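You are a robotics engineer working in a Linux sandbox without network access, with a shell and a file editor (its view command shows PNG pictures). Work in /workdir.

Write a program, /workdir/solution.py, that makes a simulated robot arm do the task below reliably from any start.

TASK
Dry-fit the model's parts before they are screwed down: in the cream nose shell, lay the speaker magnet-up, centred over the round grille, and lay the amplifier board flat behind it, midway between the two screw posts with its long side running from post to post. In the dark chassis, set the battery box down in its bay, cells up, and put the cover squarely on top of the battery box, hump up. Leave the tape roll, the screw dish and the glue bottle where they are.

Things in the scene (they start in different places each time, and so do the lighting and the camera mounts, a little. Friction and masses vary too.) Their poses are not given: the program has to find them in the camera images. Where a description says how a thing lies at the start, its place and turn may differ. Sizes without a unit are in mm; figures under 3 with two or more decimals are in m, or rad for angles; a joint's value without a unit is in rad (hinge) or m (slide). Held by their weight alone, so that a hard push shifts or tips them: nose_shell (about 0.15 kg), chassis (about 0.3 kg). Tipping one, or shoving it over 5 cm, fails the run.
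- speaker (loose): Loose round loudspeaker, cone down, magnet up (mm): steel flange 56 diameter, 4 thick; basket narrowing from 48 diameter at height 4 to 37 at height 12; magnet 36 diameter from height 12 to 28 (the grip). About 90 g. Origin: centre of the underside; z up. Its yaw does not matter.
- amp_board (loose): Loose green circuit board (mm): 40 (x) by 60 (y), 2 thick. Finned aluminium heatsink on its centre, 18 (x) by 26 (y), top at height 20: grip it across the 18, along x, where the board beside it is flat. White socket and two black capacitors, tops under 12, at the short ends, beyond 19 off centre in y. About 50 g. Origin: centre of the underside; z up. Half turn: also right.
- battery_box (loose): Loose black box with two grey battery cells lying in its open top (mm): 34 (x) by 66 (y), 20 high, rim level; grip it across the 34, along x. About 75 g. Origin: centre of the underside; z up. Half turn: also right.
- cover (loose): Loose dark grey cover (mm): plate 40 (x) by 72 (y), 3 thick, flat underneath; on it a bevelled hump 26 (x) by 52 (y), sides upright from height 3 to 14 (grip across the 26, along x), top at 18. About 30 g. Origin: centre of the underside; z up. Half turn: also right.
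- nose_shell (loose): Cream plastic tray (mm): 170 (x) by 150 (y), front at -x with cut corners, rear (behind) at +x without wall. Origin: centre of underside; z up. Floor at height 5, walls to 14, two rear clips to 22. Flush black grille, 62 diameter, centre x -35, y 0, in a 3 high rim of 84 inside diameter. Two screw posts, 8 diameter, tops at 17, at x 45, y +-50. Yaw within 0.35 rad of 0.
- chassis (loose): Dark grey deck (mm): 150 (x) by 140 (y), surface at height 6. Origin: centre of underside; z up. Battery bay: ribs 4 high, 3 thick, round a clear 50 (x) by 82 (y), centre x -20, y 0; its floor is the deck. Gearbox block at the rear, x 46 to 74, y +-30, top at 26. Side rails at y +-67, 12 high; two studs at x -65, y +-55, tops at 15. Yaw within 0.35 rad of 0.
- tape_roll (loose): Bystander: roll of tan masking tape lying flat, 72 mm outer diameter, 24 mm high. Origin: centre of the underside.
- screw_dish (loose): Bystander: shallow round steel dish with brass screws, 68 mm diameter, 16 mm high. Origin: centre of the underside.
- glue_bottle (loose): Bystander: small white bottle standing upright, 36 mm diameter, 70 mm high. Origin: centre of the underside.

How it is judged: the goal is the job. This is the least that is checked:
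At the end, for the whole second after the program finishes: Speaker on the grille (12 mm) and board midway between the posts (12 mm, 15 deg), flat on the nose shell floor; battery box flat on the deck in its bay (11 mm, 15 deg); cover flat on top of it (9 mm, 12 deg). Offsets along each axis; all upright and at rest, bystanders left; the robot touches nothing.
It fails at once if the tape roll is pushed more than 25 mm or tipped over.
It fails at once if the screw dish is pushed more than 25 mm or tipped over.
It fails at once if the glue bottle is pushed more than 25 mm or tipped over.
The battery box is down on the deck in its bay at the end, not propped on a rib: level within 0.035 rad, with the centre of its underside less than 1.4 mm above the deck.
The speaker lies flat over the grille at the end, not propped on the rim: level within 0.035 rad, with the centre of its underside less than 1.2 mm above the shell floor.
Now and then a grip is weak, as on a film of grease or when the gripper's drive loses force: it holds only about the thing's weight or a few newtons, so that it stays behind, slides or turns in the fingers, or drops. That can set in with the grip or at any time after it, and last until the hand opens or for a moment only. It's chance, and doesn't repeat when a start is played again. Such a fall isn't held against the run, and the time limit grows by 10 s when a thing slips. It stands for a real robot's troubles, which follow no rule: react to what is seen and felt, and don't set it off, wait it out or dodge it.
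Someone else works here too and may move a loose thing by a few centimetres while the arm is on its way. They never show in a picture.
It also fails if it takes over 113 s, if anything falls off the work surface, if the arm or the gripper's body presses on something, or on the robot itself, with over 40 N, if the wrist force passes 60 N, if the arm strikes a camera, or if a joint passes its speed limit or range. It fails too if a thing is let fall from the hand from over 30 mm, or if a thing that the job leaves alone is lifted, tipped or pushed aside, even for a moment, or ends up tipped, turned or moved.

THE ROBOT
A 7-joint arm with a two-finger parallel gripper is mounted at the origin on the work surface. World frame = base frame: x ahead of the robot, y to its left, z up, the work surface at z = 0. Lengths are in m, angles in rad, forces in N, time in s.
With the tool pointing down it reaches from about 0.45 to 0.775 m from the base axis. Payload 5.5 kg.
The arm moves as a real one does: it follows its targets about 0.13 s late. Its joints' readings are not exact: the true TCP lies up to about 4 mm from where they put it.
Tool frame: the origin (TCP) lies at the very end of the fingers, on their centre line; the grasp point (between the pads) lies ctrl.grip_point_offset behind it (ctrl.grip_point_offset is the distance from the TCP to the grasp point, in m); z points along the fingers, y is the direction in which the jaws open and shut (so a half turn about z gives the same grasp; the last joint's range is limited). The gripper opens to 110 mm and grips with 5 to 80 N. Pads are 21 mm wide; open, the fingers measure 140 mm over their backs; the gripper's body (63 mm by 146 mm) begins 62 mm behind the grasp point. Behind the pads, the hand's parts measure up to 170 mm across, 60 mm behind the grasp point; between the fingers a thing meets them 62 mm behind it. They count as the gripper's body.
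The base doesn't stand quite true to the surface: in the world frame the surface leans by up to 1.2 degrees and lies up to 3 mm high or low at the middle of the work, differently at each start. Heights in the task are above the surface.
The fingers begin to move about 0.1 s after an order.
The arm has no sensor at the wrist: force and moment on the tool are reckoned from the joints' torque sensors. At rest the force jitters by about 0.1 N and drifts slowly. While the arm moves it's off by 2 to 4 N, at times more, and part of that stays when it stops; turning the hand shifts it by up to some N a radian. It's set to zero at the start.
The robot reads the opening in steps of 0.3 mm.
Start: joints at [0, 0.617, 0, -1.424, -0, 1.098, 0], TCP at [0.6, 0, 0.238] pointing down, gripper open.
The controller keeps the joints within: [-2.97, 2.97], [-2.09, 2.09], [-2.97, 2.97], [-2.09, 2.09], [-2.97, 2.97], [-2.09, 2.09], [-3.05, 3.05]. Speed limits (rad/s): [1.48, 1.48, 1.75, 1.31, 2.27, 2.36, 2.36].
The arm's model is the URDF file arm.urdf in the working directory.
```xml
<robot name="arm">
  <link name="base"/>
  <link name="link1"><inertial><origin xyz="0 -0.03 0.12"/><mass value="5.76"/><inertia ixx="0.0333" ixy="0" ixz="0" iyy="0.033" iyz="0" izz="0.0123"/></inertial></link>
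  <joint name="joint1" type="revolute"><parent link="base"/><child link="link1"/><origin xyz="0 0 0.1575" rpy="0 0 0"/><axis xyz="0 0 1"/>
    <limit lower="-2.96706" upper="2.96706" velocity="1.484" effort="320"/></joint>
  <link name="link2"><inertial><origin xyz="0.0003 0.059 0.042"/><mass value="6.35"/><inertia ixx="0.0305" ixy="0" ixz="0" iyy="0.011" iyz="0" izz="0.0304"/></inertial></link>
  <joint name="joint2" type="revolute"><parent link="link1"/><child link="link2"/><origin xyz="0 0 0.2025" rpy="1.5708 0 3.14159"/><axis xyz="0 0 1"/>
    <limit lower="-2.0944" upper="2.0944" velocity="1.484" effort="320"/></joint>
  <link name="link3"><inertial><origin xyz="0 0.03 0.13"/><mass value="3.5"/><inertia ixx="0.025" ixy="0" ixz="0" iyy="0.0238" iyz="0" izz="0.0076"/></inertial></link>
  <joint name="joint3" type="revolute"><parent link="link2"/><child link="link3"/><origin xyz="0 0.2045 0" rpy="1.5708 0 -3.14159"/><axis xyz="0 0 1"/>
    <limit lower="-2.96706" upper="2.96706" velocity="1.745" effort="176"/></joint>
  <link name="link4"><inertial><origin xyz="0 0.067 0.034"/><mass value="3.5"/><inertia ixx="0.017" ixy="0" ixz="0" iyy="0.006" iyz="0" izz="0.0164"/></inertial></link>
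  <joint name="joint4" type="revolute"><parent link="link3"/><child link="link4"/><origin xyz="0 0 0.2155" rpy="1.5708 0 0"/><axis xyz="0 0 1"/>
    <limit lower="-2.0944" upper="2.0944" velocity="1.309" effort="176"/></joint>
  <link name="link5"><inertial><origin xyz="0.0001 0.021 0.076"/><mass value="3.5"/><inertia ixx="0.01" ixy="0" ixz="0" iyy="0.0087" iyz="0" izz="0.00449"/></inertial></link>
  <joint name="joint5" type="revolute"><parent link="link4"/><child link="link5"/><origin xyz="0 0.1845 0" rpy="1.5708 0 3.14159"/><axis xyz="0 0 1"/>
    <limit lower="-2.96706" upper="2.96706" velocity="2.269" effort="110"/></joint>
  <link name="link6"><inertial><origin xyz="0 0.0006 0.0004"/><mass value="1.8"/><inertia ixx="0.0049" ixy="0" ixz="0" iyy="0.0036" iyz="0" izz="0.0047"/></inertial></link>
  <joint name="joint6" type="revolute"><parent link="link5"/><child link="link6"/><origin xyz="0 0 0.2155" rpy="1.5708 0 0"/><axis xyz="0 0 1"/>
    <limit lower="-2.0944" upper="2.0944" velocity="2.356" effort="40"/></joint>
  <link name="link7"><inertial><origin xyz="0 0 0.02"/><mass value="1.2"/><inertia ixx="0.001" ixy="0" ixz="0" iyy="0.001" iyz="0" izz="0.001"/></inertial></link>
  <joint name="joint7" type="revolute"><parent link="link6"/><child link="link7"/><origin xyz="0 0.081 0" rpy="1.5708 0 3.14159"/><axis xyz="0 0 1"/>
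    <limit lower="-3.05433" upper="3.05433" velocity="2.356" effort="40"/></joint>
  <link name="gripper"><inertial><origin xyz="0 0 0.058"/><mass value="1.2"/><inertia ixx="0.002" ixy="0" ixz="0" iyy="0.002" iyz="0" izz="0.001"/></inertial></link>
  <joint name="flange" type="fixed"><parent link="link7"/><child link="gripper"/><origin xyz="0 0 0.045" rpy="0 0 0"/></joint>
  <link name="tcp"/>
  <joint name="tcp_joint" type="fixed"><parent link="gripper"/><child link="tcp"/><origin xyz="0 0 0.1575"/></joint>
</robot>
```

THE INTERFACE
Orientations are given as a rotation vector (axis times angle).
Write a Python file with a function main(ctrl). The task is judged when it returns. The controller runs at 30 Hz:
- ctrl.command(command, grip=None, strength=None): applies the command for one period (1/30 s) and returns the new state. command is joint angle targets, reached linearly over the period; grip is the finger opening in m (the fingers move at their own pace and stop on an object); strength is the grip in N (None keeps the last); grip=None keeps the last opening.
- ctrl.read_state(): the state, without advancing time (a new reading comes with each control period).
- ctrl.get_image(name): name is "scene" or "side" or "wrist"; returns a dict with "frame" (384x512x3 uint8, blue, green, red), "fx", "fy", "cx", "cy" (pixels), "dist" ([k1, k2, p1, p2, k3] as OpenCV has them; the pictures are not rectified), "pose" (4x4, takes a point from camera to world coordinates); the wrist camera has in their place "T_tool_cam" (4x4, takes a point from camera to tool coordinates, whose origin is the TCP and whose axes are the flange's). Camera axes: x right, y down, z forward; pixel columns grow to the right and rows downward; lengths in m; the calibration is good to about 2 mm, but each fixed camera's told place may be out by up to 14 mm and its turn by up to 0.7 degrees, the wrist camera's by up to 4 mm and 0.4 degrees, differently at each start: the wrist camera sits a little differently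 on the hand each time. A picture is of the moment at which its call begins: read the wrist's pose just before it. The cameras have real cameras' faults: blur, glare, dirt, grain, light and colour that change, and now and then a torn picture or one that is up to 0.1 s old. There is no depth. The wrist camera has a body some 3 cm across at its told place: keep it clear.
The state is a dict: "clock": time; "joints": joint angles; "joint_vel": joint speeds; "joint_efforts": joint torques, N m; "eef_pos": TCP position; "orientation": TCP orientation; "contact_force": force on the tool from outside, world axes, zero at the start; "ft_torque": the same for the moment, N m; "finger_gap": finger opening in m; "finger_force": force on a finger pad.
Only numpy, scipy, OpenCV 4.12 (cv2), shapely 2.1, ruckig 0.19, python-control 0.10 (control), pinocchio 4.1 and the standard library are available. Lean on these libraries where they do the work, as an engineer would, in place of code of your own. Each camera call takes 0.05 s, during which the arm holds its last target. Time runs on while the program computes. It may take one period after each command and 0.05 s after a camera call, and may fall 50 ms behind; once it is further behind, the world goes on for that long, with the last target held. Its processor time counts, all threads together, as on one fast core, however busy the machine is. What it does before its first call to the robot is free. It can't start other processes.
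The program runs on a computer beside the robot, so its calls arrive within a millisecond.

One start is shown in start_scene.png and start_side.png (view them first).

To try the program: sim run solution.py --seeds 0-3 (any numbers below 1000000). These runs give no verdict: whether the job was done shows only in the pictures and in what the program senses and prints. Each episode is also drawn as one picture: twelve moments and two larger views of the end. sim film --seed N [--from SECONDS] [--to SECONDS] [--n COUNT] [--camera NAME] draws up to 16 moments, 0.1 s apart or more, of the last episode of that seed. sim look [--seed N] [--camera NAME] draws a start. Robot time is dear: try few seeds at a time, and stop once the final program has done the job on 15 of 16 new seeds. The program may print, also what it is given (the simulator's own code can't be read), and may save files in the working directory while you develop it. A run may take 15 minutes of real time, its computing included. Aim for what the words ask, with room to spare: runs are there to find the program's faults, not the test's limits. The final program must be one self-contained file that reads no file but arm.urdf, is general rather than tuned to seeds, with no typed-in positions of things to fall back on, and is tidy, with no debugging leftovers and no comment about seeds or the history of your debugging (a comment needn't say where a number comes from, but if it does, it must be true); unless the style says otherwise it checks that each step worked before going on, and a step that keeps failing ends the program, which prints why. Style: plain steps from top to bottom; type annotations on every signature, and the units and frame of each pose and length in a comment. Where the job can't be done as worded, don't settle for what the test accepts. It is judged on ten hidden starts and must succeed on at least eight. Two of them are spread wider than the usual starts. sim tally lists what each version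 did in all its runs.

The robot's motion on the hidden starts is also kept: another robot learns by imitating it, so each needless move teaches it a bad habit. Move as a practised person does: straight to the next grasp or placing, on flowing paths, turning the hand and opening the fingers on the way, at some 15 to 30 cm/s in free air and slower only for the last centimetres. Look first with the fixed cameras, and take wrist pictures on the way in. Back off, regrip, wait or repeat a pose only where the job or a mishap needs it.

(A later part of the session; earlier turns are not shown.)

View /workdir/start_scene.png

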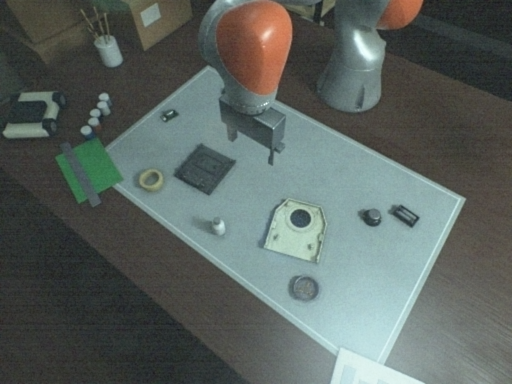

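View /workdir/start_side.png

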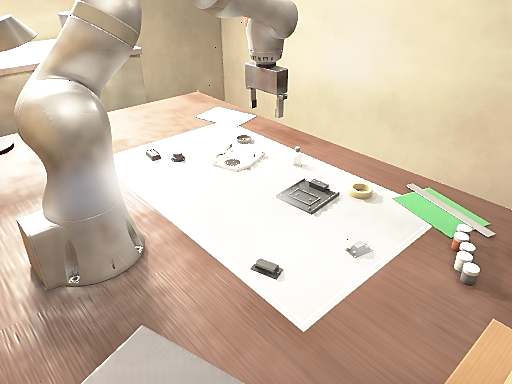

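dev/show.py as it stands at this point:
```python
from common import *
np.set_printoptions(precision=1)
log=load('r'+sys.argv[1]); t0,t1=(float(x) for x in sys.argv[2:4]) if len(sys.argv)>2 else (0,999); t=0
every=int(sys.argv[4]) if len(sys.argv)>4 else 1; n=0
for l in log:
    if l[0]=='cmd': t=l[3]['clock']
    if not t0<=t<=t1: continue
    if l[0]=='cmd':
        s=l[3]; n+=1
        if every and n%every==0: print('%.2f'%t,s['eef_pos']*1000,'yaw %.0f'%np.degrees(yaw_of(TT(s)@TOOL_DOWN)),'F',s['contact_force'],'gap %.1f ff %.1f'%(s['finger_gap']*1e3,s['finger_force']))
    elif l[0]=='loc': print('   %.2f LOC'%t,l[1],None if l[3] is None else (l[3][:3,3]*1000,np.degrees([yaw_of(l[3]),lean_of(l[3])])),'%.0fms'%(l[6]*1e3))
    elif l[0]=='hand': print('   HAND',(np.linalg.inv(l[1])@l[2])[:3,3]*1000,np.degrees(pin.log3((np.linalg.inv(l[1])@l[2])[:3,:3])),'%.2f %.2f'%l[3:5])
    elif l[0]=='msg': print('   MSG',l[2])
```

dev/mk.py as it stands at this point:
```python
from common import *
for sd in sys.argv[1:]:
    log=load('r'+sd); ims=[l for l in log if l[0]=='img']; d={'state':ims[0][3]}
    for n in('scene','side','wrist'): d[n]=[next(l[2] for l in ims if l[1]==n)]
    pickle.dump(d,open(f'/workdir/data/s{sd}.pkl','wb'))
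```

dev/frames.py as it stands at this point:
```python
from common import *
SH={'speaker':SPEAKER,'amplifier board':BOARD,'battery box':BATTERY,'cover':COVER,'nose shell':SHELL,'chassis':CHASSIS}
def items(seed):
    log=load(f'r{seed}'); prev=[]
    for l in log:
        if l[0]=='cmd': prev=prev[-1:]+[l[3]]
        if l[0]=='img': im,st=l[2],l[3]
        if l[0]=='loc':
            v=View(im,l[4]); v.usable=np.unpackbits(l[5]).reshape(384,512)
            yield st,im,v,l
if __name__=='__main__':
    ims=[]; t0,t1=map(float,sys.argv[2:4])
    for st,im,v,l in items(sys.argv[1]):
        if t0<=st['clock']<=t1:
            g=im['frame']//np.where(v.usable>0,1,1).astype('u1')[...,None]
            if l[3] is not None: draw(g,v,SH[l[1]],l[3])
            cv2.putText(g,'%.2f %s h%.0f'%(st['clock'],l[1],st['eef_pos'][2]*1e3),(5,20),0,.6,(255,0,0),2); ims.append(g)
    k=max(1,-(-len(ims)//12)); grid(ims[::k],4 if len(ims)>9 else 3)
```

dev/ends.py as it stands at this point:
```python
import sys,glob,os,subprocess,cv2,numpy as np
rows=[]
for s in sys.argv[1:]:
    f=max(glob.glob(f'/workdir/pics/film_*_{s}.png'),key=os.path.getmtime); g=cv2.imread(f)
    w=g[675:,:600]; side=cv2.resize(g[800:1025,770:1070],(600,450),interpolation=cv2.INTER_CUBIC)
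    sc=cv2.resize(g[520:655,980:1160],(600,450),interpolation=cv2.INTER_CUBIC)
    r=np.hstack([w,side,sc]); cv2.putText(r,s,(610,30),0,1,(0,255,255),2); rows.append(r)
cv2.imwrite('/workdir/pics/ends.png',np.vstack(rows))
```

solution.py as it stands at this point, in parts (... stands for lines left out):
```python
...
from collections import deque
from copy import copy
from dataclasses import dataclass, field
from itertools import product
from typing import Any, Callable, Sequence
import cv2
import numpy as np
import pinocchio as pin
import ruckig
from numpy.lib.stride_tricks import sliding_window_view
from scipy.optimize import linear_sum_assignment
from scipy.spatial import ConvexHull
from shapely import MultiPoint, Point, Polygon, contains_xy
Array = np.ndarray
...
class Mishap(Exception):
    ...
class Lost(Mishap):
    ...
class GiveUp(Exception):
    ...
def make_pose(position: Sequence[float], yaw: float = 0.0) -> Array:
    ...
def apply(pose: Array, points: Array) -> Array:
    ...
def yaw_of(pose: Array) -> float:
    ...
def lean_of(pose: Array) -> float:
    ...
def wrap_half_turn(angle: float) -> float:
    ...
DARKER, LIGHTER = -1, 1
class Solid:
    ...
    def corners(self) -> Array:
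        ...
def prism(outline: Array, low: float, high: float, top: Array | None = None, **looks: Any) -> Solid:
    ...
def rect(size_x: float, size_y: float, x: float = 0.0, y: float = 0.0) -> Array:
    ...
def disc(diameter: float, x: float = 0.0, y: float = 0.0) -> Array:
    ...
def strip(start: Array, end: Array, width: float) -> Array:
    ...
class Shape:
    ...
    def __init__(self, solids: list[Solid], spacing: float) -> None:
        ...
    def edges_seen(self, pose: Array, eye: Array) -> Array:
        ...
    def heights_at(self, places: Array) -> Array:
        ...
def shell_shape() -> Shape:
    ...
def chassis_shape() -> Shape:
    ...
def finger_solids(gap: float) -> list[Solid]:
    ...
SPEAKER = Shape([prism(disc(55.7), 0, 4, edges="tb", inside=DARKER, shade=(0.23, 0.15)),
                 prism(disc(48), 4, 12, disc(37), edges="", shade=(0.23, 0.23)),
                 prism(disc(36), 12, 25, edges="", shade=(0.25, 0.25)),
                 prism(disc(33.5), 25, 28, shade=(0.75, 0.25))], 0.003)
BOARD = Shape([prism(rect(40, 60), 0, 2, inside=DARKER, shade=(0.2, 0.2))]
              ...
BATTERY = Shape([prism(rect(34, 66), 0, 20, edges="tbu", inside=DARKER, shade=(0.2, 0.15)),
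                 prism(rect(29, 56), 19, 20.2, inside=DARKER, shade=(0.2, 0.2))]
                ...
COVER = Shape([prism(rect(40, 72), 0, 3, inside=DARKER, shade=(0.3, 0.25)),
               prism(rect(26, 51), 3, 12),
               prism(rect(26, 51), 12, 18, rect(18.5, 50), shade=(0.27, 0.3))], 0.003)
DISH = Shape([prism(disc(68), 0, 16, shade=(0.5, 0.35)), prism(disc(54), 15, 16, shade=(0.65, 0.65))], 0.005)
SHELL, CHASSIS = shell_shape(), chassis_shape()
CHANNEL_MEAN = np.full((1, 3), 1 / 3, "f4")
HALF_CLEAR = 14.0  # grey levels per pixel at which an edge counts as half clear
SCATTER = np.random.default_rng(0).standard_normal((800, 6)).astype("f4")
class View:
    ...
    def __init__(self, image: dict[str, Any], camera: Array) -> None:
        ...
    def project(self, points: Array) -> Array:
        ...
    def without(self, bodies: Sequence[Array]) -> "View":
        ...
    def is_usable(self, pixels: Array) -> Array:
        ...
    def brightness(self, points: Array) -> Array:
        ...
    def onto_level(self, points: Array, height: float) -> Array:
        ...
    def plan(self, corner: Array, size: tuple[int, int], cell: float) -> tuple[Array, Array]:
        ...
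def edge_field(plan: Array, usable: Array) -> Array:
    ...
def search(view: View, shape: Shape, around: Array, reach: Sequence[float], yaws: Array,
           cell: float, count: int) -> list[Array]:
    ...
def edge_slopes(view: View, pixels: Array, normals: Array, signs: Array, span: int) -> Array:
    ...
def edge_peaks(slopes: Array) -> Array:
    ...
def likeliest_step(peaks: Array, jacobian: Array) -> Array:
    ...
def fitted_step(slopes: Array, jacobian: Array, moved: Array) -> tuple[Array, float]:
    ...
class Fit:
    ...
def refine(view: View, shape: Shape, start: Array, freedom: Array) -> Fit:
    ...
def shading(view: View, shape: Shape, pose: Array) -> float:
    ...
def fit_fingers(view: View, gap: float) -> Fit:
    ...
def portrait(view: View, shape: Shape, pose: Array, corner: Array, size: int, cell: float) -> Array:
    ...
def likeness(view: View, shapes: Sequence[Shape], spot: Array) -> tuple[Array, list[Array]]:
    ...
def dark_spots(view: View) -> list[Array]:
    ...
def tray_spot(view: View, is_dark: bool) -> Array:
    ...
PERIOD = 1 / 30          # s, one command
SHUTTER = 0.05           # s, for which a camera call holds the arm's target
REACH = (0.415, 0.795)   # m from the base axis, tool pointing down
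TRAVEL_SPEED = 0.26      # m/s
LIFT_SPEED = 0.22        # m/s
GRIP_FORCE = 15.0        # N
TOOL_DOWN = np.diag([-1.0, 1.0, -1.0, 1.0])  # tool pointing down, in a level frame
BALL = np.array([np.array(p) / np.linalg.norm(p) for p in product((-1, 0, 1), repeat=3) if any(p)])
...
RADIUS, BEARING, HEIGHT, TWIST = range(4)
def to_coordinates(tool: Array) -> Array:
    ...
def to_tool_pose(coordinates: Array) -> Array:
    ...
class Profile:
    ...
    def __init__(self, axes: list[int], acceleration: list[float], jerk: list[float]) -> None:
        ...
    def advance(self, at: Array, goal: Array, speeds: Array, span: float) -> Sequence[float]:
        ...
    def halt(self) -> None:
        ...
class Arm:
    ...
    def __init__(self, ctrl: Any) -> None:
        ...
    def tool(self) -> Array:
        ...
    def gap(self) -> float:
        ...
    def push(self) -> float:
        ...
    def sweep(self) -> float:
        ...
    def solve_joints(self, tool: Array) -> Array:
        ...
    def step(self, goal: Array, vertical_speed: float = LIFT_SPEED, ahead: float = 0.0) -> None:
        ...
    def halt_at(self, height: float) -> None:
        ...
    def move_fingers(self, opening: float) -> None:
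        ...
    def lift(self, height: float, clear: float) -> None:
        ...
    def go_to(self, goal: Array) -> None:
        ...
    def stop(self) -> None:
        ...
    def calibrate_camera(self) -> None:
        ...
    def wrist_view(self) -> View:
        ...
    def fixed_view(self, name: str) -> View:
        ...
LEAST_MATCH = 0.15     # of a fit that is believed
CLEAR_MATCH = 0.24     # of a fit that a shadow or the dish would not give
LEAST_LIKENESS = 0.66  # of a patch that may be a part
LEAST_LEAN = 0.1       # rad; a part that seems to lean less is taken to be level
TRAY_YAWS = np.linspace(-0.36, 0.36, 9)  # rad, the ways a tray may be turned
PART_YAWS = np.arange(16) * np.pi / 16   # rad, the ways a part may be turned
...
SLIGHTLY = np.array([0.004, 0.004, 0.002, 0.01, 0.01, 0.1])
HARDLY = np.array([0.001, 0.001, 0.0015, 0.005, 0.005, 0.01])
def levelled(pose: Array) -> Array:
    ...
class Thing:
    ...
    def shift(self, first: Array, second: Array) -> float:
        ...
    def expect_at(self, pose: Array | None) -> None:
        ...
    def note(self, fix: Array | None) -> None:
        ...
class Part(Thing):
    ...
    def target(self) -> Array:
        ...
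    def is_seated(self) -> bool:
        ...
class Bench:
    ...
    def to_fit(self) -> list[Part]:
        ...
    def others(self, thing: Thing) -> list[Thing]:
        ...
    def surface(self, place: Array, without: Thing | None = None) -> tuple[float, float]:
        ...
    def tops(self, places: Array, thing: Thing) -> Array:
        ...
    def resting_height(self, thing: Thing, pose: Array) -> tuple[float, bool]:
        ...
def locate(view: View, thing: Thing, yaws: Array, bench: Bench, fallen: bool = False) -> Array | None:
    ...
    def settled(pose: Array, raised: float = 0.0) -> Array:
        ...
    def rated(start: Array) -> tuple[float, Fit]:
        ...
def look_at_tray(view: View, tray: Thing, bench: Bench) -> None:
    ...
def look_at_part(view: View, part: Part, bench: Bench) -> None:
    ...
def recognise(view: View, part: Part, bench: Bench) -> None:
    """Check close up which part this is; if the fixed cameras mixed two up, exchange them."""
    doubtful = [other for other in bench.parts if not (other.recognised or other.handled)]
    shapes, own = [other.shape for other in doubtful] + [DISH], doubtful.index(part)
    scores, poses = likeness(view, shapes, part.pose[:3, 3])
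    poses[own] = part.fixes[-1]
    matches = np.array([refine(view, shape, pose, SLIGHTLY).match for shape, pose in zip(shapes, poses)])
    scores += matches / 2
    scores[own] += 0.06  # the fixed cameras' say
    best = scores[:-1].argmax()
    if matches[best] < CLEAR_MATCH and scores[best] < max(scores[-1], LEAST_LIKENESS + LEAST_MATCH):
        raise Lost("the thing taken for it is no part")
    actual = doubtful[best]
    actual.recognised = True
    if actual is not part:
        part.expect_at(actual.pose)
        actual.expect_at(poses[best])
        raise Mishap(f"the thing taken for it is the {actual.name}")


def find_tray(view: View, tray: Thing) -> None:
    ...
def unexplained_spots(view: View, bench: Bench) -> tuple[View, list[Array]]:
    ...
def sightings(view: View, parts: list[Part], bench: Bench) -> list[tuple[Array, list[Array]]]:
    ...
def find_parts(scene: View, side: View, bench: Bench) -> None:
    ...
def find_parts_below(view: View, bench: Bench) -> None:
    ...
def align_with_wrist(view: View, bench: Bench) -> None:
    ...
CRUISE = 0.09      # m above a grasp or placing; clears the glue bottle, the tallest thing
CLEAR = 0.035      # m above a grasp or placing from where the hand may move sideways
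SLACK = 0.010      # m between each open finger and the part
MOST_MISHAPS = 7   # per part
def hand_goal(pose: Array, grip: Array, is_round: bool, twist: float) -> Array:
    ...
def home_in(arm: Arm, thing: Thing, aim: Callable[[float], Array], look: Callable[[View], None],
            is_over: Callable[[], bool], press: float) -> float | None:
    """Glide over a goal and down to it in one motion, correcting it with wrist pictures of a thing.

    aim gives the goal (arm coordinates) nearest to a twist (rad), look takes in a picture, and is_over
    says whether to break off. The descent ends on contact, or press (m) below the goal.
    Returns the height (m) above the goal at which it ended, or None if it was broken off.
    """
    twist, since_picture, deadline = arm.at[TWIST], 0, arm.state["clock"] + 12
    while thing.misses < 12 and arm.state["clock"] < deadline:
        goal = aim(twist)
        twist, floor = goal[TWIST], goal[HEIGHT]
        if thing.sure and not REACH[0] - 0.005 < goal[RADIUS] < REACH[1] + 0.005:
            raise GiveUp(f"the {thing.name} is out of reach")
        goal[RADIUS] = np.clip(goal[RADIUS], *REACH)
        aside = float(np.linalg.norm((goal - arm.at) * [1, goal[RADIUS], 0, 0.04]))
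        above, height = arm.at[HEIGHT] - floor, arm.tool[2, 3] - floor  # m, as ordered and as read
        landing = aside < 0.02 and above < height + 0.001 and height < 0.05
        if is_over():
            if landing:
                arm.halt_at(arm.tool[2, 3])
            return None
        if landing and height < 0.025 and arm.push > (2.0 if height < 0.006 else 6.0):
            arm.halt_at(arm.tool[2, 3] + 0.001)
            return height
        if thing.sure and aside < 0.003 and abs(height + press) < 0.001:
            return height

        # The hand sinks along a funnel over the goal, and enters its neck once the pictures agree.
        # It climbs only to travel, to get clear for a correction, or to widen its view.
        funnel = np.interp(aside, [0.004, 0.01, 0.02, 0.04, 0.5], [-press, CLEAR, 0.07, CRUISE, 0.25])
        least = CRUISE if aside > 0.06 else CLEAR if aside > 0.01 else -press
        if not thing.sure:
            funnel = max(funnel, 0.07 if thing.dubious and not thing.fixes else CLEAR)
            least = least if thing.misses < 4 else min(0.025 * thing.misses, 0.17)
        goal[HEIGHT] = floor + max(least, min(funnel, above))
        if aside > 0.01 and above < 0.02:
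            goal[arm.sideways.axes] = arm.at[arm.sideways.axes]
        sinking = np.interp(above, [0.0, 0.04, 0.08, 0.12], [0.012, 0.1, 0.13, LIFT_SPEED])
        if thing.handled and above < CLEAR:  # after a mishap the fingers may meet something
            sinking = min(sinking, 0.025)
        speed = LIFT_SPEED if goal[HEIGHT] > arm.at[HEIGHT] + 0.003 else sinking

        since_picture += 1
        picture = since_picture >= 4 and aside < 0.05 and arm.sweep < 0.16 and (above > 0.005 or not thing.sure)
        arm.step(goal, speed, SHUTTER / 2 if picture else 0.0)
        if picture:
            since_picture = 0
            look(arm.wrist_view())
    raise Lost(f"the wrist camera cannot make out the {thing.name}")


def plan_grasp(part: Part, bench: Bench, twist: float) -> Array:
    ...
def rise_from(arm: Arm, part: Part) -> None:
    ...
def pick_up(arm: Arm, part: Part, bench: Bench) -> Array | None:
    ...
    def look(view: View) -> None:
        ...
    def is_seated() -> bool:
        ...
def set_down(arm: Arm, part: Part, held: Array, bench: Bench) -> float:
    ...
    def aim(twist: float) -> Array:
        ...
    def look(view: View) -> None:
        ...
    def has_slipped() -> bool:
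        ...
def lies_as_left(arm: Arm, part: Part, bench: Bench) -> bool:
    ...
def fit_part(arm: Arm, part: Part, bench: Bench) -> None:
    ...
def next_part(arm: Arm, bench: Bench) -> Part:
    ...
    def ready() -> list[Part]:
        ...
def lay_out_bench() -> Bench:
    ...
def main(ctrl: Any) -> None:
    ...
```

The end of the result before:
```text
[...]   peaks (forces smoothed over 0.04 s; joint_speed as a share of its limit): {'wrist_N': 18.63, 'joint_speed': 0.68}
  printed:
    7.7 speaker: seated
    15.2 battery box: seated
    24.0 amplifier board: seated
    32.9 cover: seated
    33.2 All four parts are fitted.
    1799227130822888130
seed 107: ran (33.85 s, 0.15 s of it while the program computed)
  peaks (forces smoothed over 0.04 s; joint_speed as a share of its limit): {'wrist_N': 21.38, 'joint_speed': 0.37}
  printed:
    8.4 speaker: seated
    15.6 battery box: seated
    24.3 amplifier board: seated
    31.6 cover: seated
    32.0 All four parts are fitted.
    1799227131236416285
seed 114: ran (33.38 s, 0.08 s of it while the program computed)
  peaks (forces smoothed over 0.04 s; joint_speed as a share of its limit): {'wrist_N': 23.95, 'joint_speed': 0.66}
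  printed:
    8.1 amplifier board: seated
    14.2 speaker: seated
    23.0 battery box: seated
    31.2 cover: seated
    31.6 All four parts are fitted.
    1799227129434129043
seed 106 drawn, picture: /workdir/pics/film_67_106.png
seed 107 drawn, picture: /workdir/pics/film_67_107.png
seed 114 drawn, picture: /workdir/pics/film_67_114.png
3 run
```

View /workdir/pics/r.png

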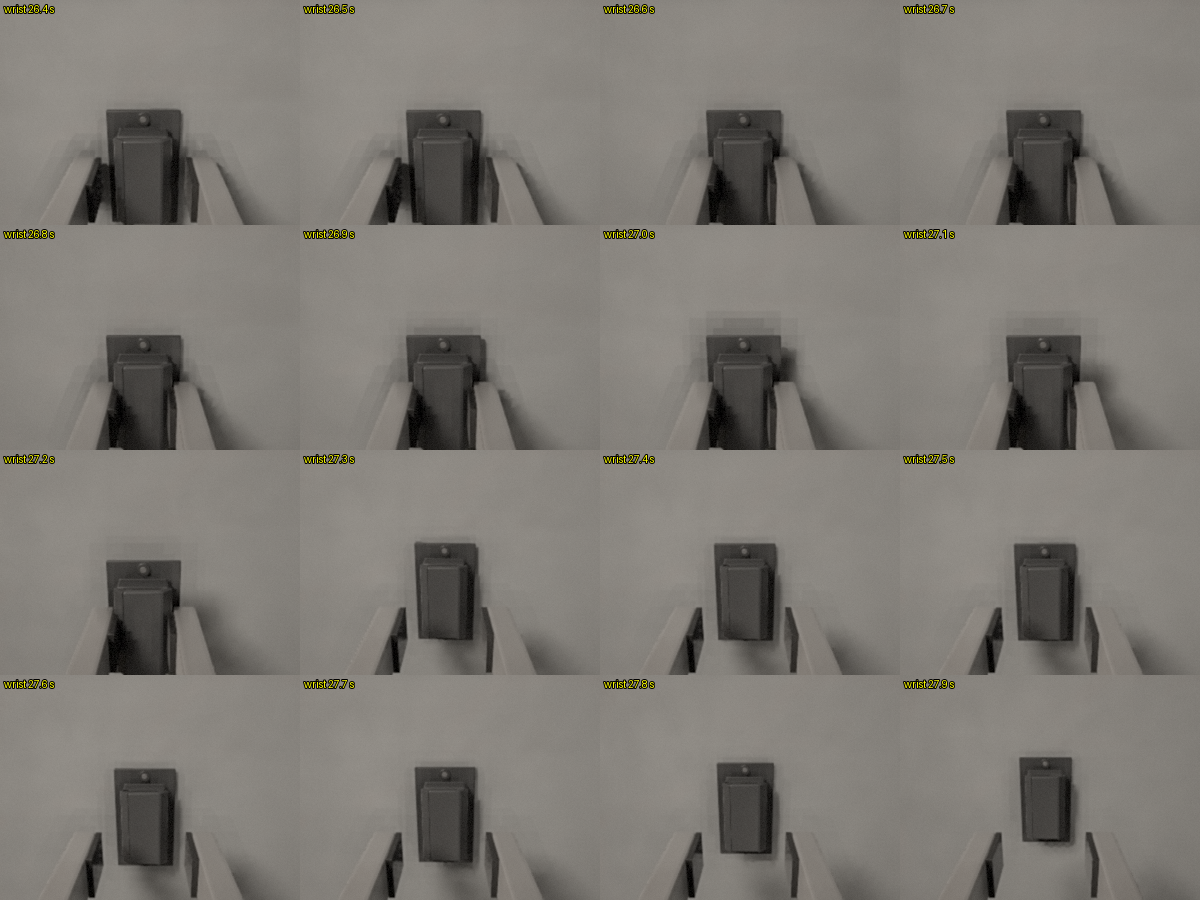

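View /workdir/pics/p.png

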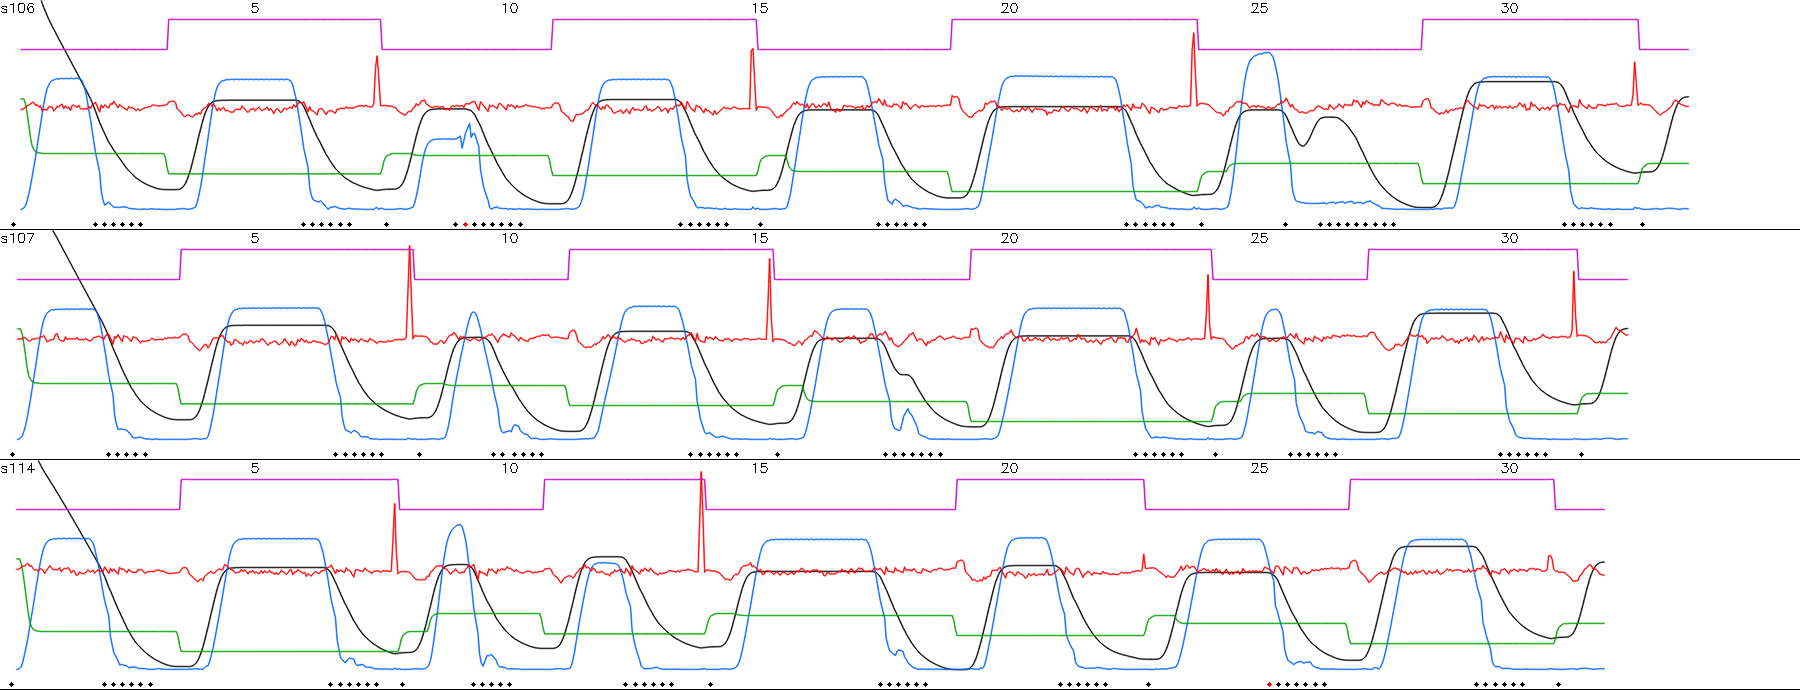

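```bash
cd /workdir && export OMP_NUM_THREADS=1 OPENBLAS_NUM_THREADS=1; python3 dev/show.py 106 24.8 28 6; python3 dev/show.py 114 16 19 0; python3 dev/mk.py 26 27 28 29 106 107 114; cat > dev/t_y.py <<'E'
from frames import *
class Fake:
    def __init__(s,d): s.d=d
    def read_state(s): return s.d['state']
    def get_image(s,n): return s.d[n][0]
for i in (20,21,22,23,24,25,26,27,28,29,106,107,114):
    b=lay_out_bench(); a=Arm(Fake(load(f's{i}'))); a.calibrate_camera(); sc=a.fixed_view('scene'); [find_tray(sc,x) for x in b.trays]; find_parts(sc,a.fixed_view('side'),b); align_with_wrist(a.wrist_view(),b)
    tr={}
    for st,im,v,l in items(i):
        if l[3] is not None: tr.setdefault(l[1],[]).append(l[3])
    print(i,[(int(np.linalg.norm((p.pose-tr[p.name][3])[:2,3])*1e3),int(np.degrees(wrap_half_turn(yaw_of(p.pose)-yaw_of(tr[p.name][3])))) if p.shape is not SPEAKER else 0) if p.pose is not None and p.name in tr else None for p in b.parts])
# wrist search on the sweep pictures
log=load('r26'); a=Arm(Fake(load('s26'))); a.calibrate_camera()
b=lay_out_bench(); sc=a.fixed_view('scene'); [find_tray(sc,x) for x in b.trays]; find_parts(sc,a.fixed_view('side'),b); align_with_wrist(a.wrist_view(),b); print([p.pose[:2,3] for p in b.parts])
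for l in log:
    if l[0]=='img' and l[1]=='wrist' and l[3]['eef_pos'][2]>.27:
        v=View(l[2],TT(l[3])@a.camera).without([apply(TT(l[3]),s.corners) for s in finger_solids(l[3]['finger_gap'])])
        for k in range(4):
            old=b.parts[k].pose; b.parts[k].pose=None; t=time.time(); find_parts_below(v,b); print(k,None if b.parts[k].pose is None else b.parts[k].pose[:3,3],'%.2f'%(time.time()-t),end='; '); b.parts[k].pose=old
        print()
E
python3 dev/t_y.py
```

```text
24.98 [ 615.  -240.1   99.3] yaw 90 F [-1.4 -3.1  0.5] gap 46.1 ff 0.0
25.18 [ 563.4 -273.2   99.6] yaw 89 F [-2.9 -3.4  1. ] gap 46.1 ff 0.0
25.38 [ 507.7 -301.7   99.6] yaw 88 F [-1.9 -5.2  0.7] gap 46.1 ff 0.0
25.58 [ 454.4 -319.5   99.3] yaw 88 F [-5.  -4.5  1.6] gap 46.1 ff 0.0
   25.72 LOC cover (array([ 403.5, -335.4,   -3. ]), array([76.9,  0. ])) 64ms
25.83 [ 422.5 -324.7   80.2] yaw 90 F [-3.8 -2.7  1.7] gap 46.1 ff 0.0
26.03 [ 419.  -325.2   63.4] yaw 87 F [-3.5 -3.  -0.8] gap 46.1 ff 0.0
26.23 [ 417.  -326.6   77. ] yaw 76 F [-2.9 -2.6 -0.4] gap 46.1 ff 0.0
   26.40 LOC cover (array([ 401.3, -335.8,   -5.3]), array([76.7,  0. ])) 51ms
   MSG likeness [0.95 0.69]
26.48 [ 414.5 -328.5   92.3] yaw 56 F [-3.2 -1.3  0. ] gap 46.1 ff 0.0
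   26.58 LOC cover (array([ 401.5, -335.9,   -5.3]), array([76.9,  0. ])) 44ms
26.73 [ 411.7 -330.2   91.8] yaw 36 F [-2.  -1.9  0.8] gap 46.1 ff 0.0
   26.77 LOC cover (array([ 401.8, -336.1,   -4.7]), array([77.3,  0. ])) 51ms
   26.95 LOC cover (array([ 401.8, -336.3,   -5.1]), array([77.4,  0. ])) 44ms
27.03 [ 407.8 -332.4   77. ] yaw 11 F [-1.4 -0.2  1.3] gap 46.1 ff 0.0
   27.13 LOC cover (array([ 401.7, -336.4,   -5.5]), array([76.9,  0. ])) 52ms
27.28 [ 405.1 -334.2   53.4] yaw -6 F [ 0.9 -0.6  1.7] gap 46.1 ff 0.0
   27.32 LOC cover (array([ 401.8, -336.6,   -5.3]), array([76.7,  0. ])) 52ms
   27.50 LOC cover (array([ 401.9, -336.6,   -5.2]), array([76.9,  0. ])) 56ms
27.58 [ 402.1 -336.2   25.8] yaw -13 F [0.4 0.5 1.4] gap 46.1 ff 0.0
   27.68 LOC cover (array([ 401.8, -336.6,   -5.1]), array([77.,  0.])) 40ms
27.83 [ 401.8 -336.6   13.2] yaw -13 F [0.2 0.1 2.1] gap 46.1 ff 0.0
   27.87 LOC cover (array([ 401.7, -336.6,   -5. ]), array([77.,  0.])) 46ms
   17.60 LOC battery box (array([367. , 421.5,  -4.2]), array([179.,   0.])) 81ms
   17.78 LOC battery box (array([368.2, 420.6,  -8.8]), array([-0.1,  0. ])) 60ms
   MSG likeness [0.66 0.71 0.59]
   17.97 LOC battery box (array([368.2, 420.5,  -8.6]), array([179.9,   0. ])) 62ms
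   18.15 LOC battery box (array([368.1, 420.4,  -8.2]), array([-179.9,    0. ])) 75ms
   18.33 LOC battery box (array([368.1, 420.6,  -8.2]), array([0.1, 0. ])) 89ms
   18.52 LOC battery box (array([368.1, 420.4,  -7.7]), array([0.2, 0. ])) 72ms
20 [(27, 0), (10, -6), (7, 3), (2, 0)]
21 [(2, 0), (3, -2), None, None]
22 [(10, 0), (6, 3), (3, -4), (350, 87)]
23 [(12, 0), (4, -1), (7, -1), (2, -2)]
24 [(41, 0), (13, 0), (7, 2), (6, 3)]
25 [(4, 0), (5, 0), (4, -3), (1, 3)]
26 [(4, 0), (6, -6), (15, 8), (6, -2)]
27 [(38, 0), (6, 1), (2, 1), (6, 3)]
28 [(6, 0), (14, -6), (8, 2), (5, -4)]
29 [(3, 0), (17, 0), (7, 4), (2, 3)]
106 [(2, 0), (7, 1), (13, -3), (21, -77)]
107 [(4, 0), (17, -4), (8, 4), (6, -4)]
114 [(9, 0), (2, 0), (10, 0), (6, 6)]
[array([0.5 , 0.35]), array([0.36, 0.41]), array([ 0.6 , -0.38]), array([ 0.46, -0.29])]
0 None 0.03; 1 None 0.03; 2 None 0.03; 3 None 0.03; 
0 None 0.03; 1 None 0.03; 2 None 0.03; 3 None 0.03; 
0 None 0.04; 1 None 0.05; 2 [ 0.6 -0.4  0. ] 0.06; 3 [ 0.45 -0.29  0.  ] 0.08;
```

```bash
cd /workdir && export OMP_NUM_THREADS=1 OPENBLAS_NUM_THREADS=1; python3 - <<'E'
exec(open('dev/ed.py').read())
rep('''        aside = float(np.linalg.norm((goal - arm.at) * [1, goal[RADIUS], 0, 0.04]))
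''','''        to_go = (goal - arm.at) * [1, goal[RADIUS], 0, 0.04]  # m; the twist counts as the fingers' swing
        aside = float(np.linalg.norm(to_go))
''')
rep("least = CRUISE if aside > 0.06 else","least = CRUISE if np.linalg.norm(to_go[:2]) > 0.06 else")
rep("scores[own] += 0.06","scores[own] += 0.1")
rep("scores[best] < max(scores[-1], LEAST_LIKENESS + LEAST_MATCH)","scores[best] < max(scores[-1], LEAST_LIKENESS + 0.2)")
save()
E
awk 'length>120{print FILENAME": "FNR": "length}' solution.py; sed -n '/^def home_in/,/^def plan_grasp/p' solution.py; sim run solution.py --seeds 200-203 | grep -v drawn; python3 dev/ends.py 200 201 202 203; sim tally | tail -2
```

View /workdir/pics/ends.png

```text
def home_in(arm: Arm, thing: Thing, aim: Callable[[float], Array], look: Callable[[View], None],
            is_over: Callable[[], bool], press: float) -> float | None:
    """Glide over a goal and down to it in one motion, correcting it with wrist pictures of a thing.

    aim gives the goal (arm coordinates) nearest to a twist (rad), look takes in a picture, and is_over
    says whether to break off. The descent ends on contact, or press (m) below the goal.
    Returns the height (m) above the goal at which it ended, or None if it was broken off.
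    """
    twist, since_picture, deadline = arm.at[TWIST], 0, arm.state["clock"] + 12
    while thing.misses < 12 and arm.state["clock"] < deadline:
        goal = aim(twist)
        twist, floor = goal[TWIST], goal[HEIGHT]
        if thing.sure and not REACH[0] - 0.005 < goal[RADIUS] < REACH[1] + 0.005:
            raise GiveUp(f"the {thing.name} is out of reach")
        goal[RADIUS] = np.clip(goal[RADIUS], *REACH)
        to_go = (goal - arm.at) * [1, goal[RADIUS], 0, 0.04]  # m; the twist counts as the fingers' swing
        aside = float(np.linalg.norm(to_go))
        above, height = arm.at[HEIGHT] - floor, arm.tool[2, 3] - floor  # m, as ordered and as read
        landing = aside < 0.02 and above < height + 0.001 and height < 0.05
        if is_over():
            if landing:
                arm.halt_at(arm.tool[2, 3])
            return None
        if landing and height < 0.025 and arm.push > (2.0 if height < 0.006 else 6.0):
            arm.halt_at(arm.tool[2, 3] + 0.001)
            return height
        if thing.sure and aside < 0.003 and abs(height + press) < 0.001:
            return height

        # The hand sinks along a funnel over the goal, and enters its neck once the pictures agree.
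        # It climbs only to travel, to get clear for a correction, or to widen its view.
        funnel = np.interp(aside, [0.004, 0.01, 0.02, 0.04, 0.5], [-press, CLEAR, 0.07, CRUISE, 0.25])
        least = CRUISE if np.linalg.norm(to_go[:2]) > 0.06 else CLEAR if aside > 0.01 else -press
        if not thing.sure:
            funnel = max(funnel, 0.07 if thing.dubious and not thing.fixes else CLEAR)
            least = least if thing.misses < 4 else min(0.025 * thing.misses, 0.17)
        goal[HEIGHT] = floor + max(least, min(funnel, above))
        if aside > 0.01 and above < 0.02:
            goal[arm.sideways.axes] = arm.at[arm.sideways.axes]
        sinking = np.interp(above, [0.0, 0.04, 0.08, 0.12], [0.012, 0.1, 0.13, LIFT_SPEED])
        if thing.handled and above < CLEAR:  # after a mishap the fingers may meet something
            sinking = min(sinking, 0.025)
        speed = LIFT_SPEED if goal[HEIGHT] > arm.at[HEIGHT] + 0.003 else sinking

        since_picture += 1
        picture = since_picture >= 4 and aside < 0.05 and arm.sweep < 0.16 and (above > 0.005 or not thing.sure)
        arm.step(goal, speed, SHUTTER / 2 if picture else 0.0)
        if picture:
            since_picture = 0
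            look(arm.wrist_view())
    raise Lost(f"the wrist camera cannot make out the {thing.name}")


def plan_grasp(part: Part, bench: Bench, twist: float) -> Array:
seed 200: ran (28.3 s, 0.13 s of it while the program computed)
  peaks (forces smoothed over 0.04 s; joint_speed as a share of its limit): {'wrist_N': 13.95, 'joint_speed': 0.51}
  printed:
    amplifier board: seated
    speaker: seated
    battery box: seated
    cover: seated
    All four parts are fitted.
seed 201: ran (35.94 s, 0.06 s of it while the program computed)
  peaks (forces smoothed over 0.04 s; joint_speed as a share of its limit): {'wrist_N': 19.59, 'joint_speed': 0.5}
  printed:
    speaker: seated
    battery box: seated
    amplifier board: seated
    cover: seated
    All four parts are fitted.
seed 202: ran (36.91 s, 0.24 s of it while the program computed)
  peaks (forces smoothed over 0.04 s; joint_speed as a share of its limit): {'wrist_N': 21.97, 'joint_speed': 0.44}
  printed:
    speaker: the wrist camera cannot make out the speaker
    battery box: seated
    speaker: seated
    amplifier board: seated
    cover: seated
    All four parts are fitted.
seed 203: ran (45.42 s, 0.1 s of it while the program computed)
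  peaks (forces smoothed over 0.04 s; joint_speed as a share of its limit): {'wrist_N': 23.78, 'joint_speed': 0.63}; upsets: ['speaker was moved 23 mm at 15.1 s']
  printed:
    speaker: the fingers closed to 2 mm
    speaker: the wrist camera cannot make out the speaker
    battery box: seated
    speaker: the wrist camera cannot make out the nose shell
    speaker: seated
    cover: seated
    amplifier board: seated
    All four parts are fitted.
4 run
version 11, solution.py: 16 runs, on seeds 100-115; peak wrist force 26 N, highest fall 30 mm, largest shift of a thing to be left alone 0 mm
version 12, solution.py as it stands: 4 runs, on seeds 200-203; peak wrist force 24 N, highest fall 0 mm, largest shift of a thing to be left alone 0 mm
```

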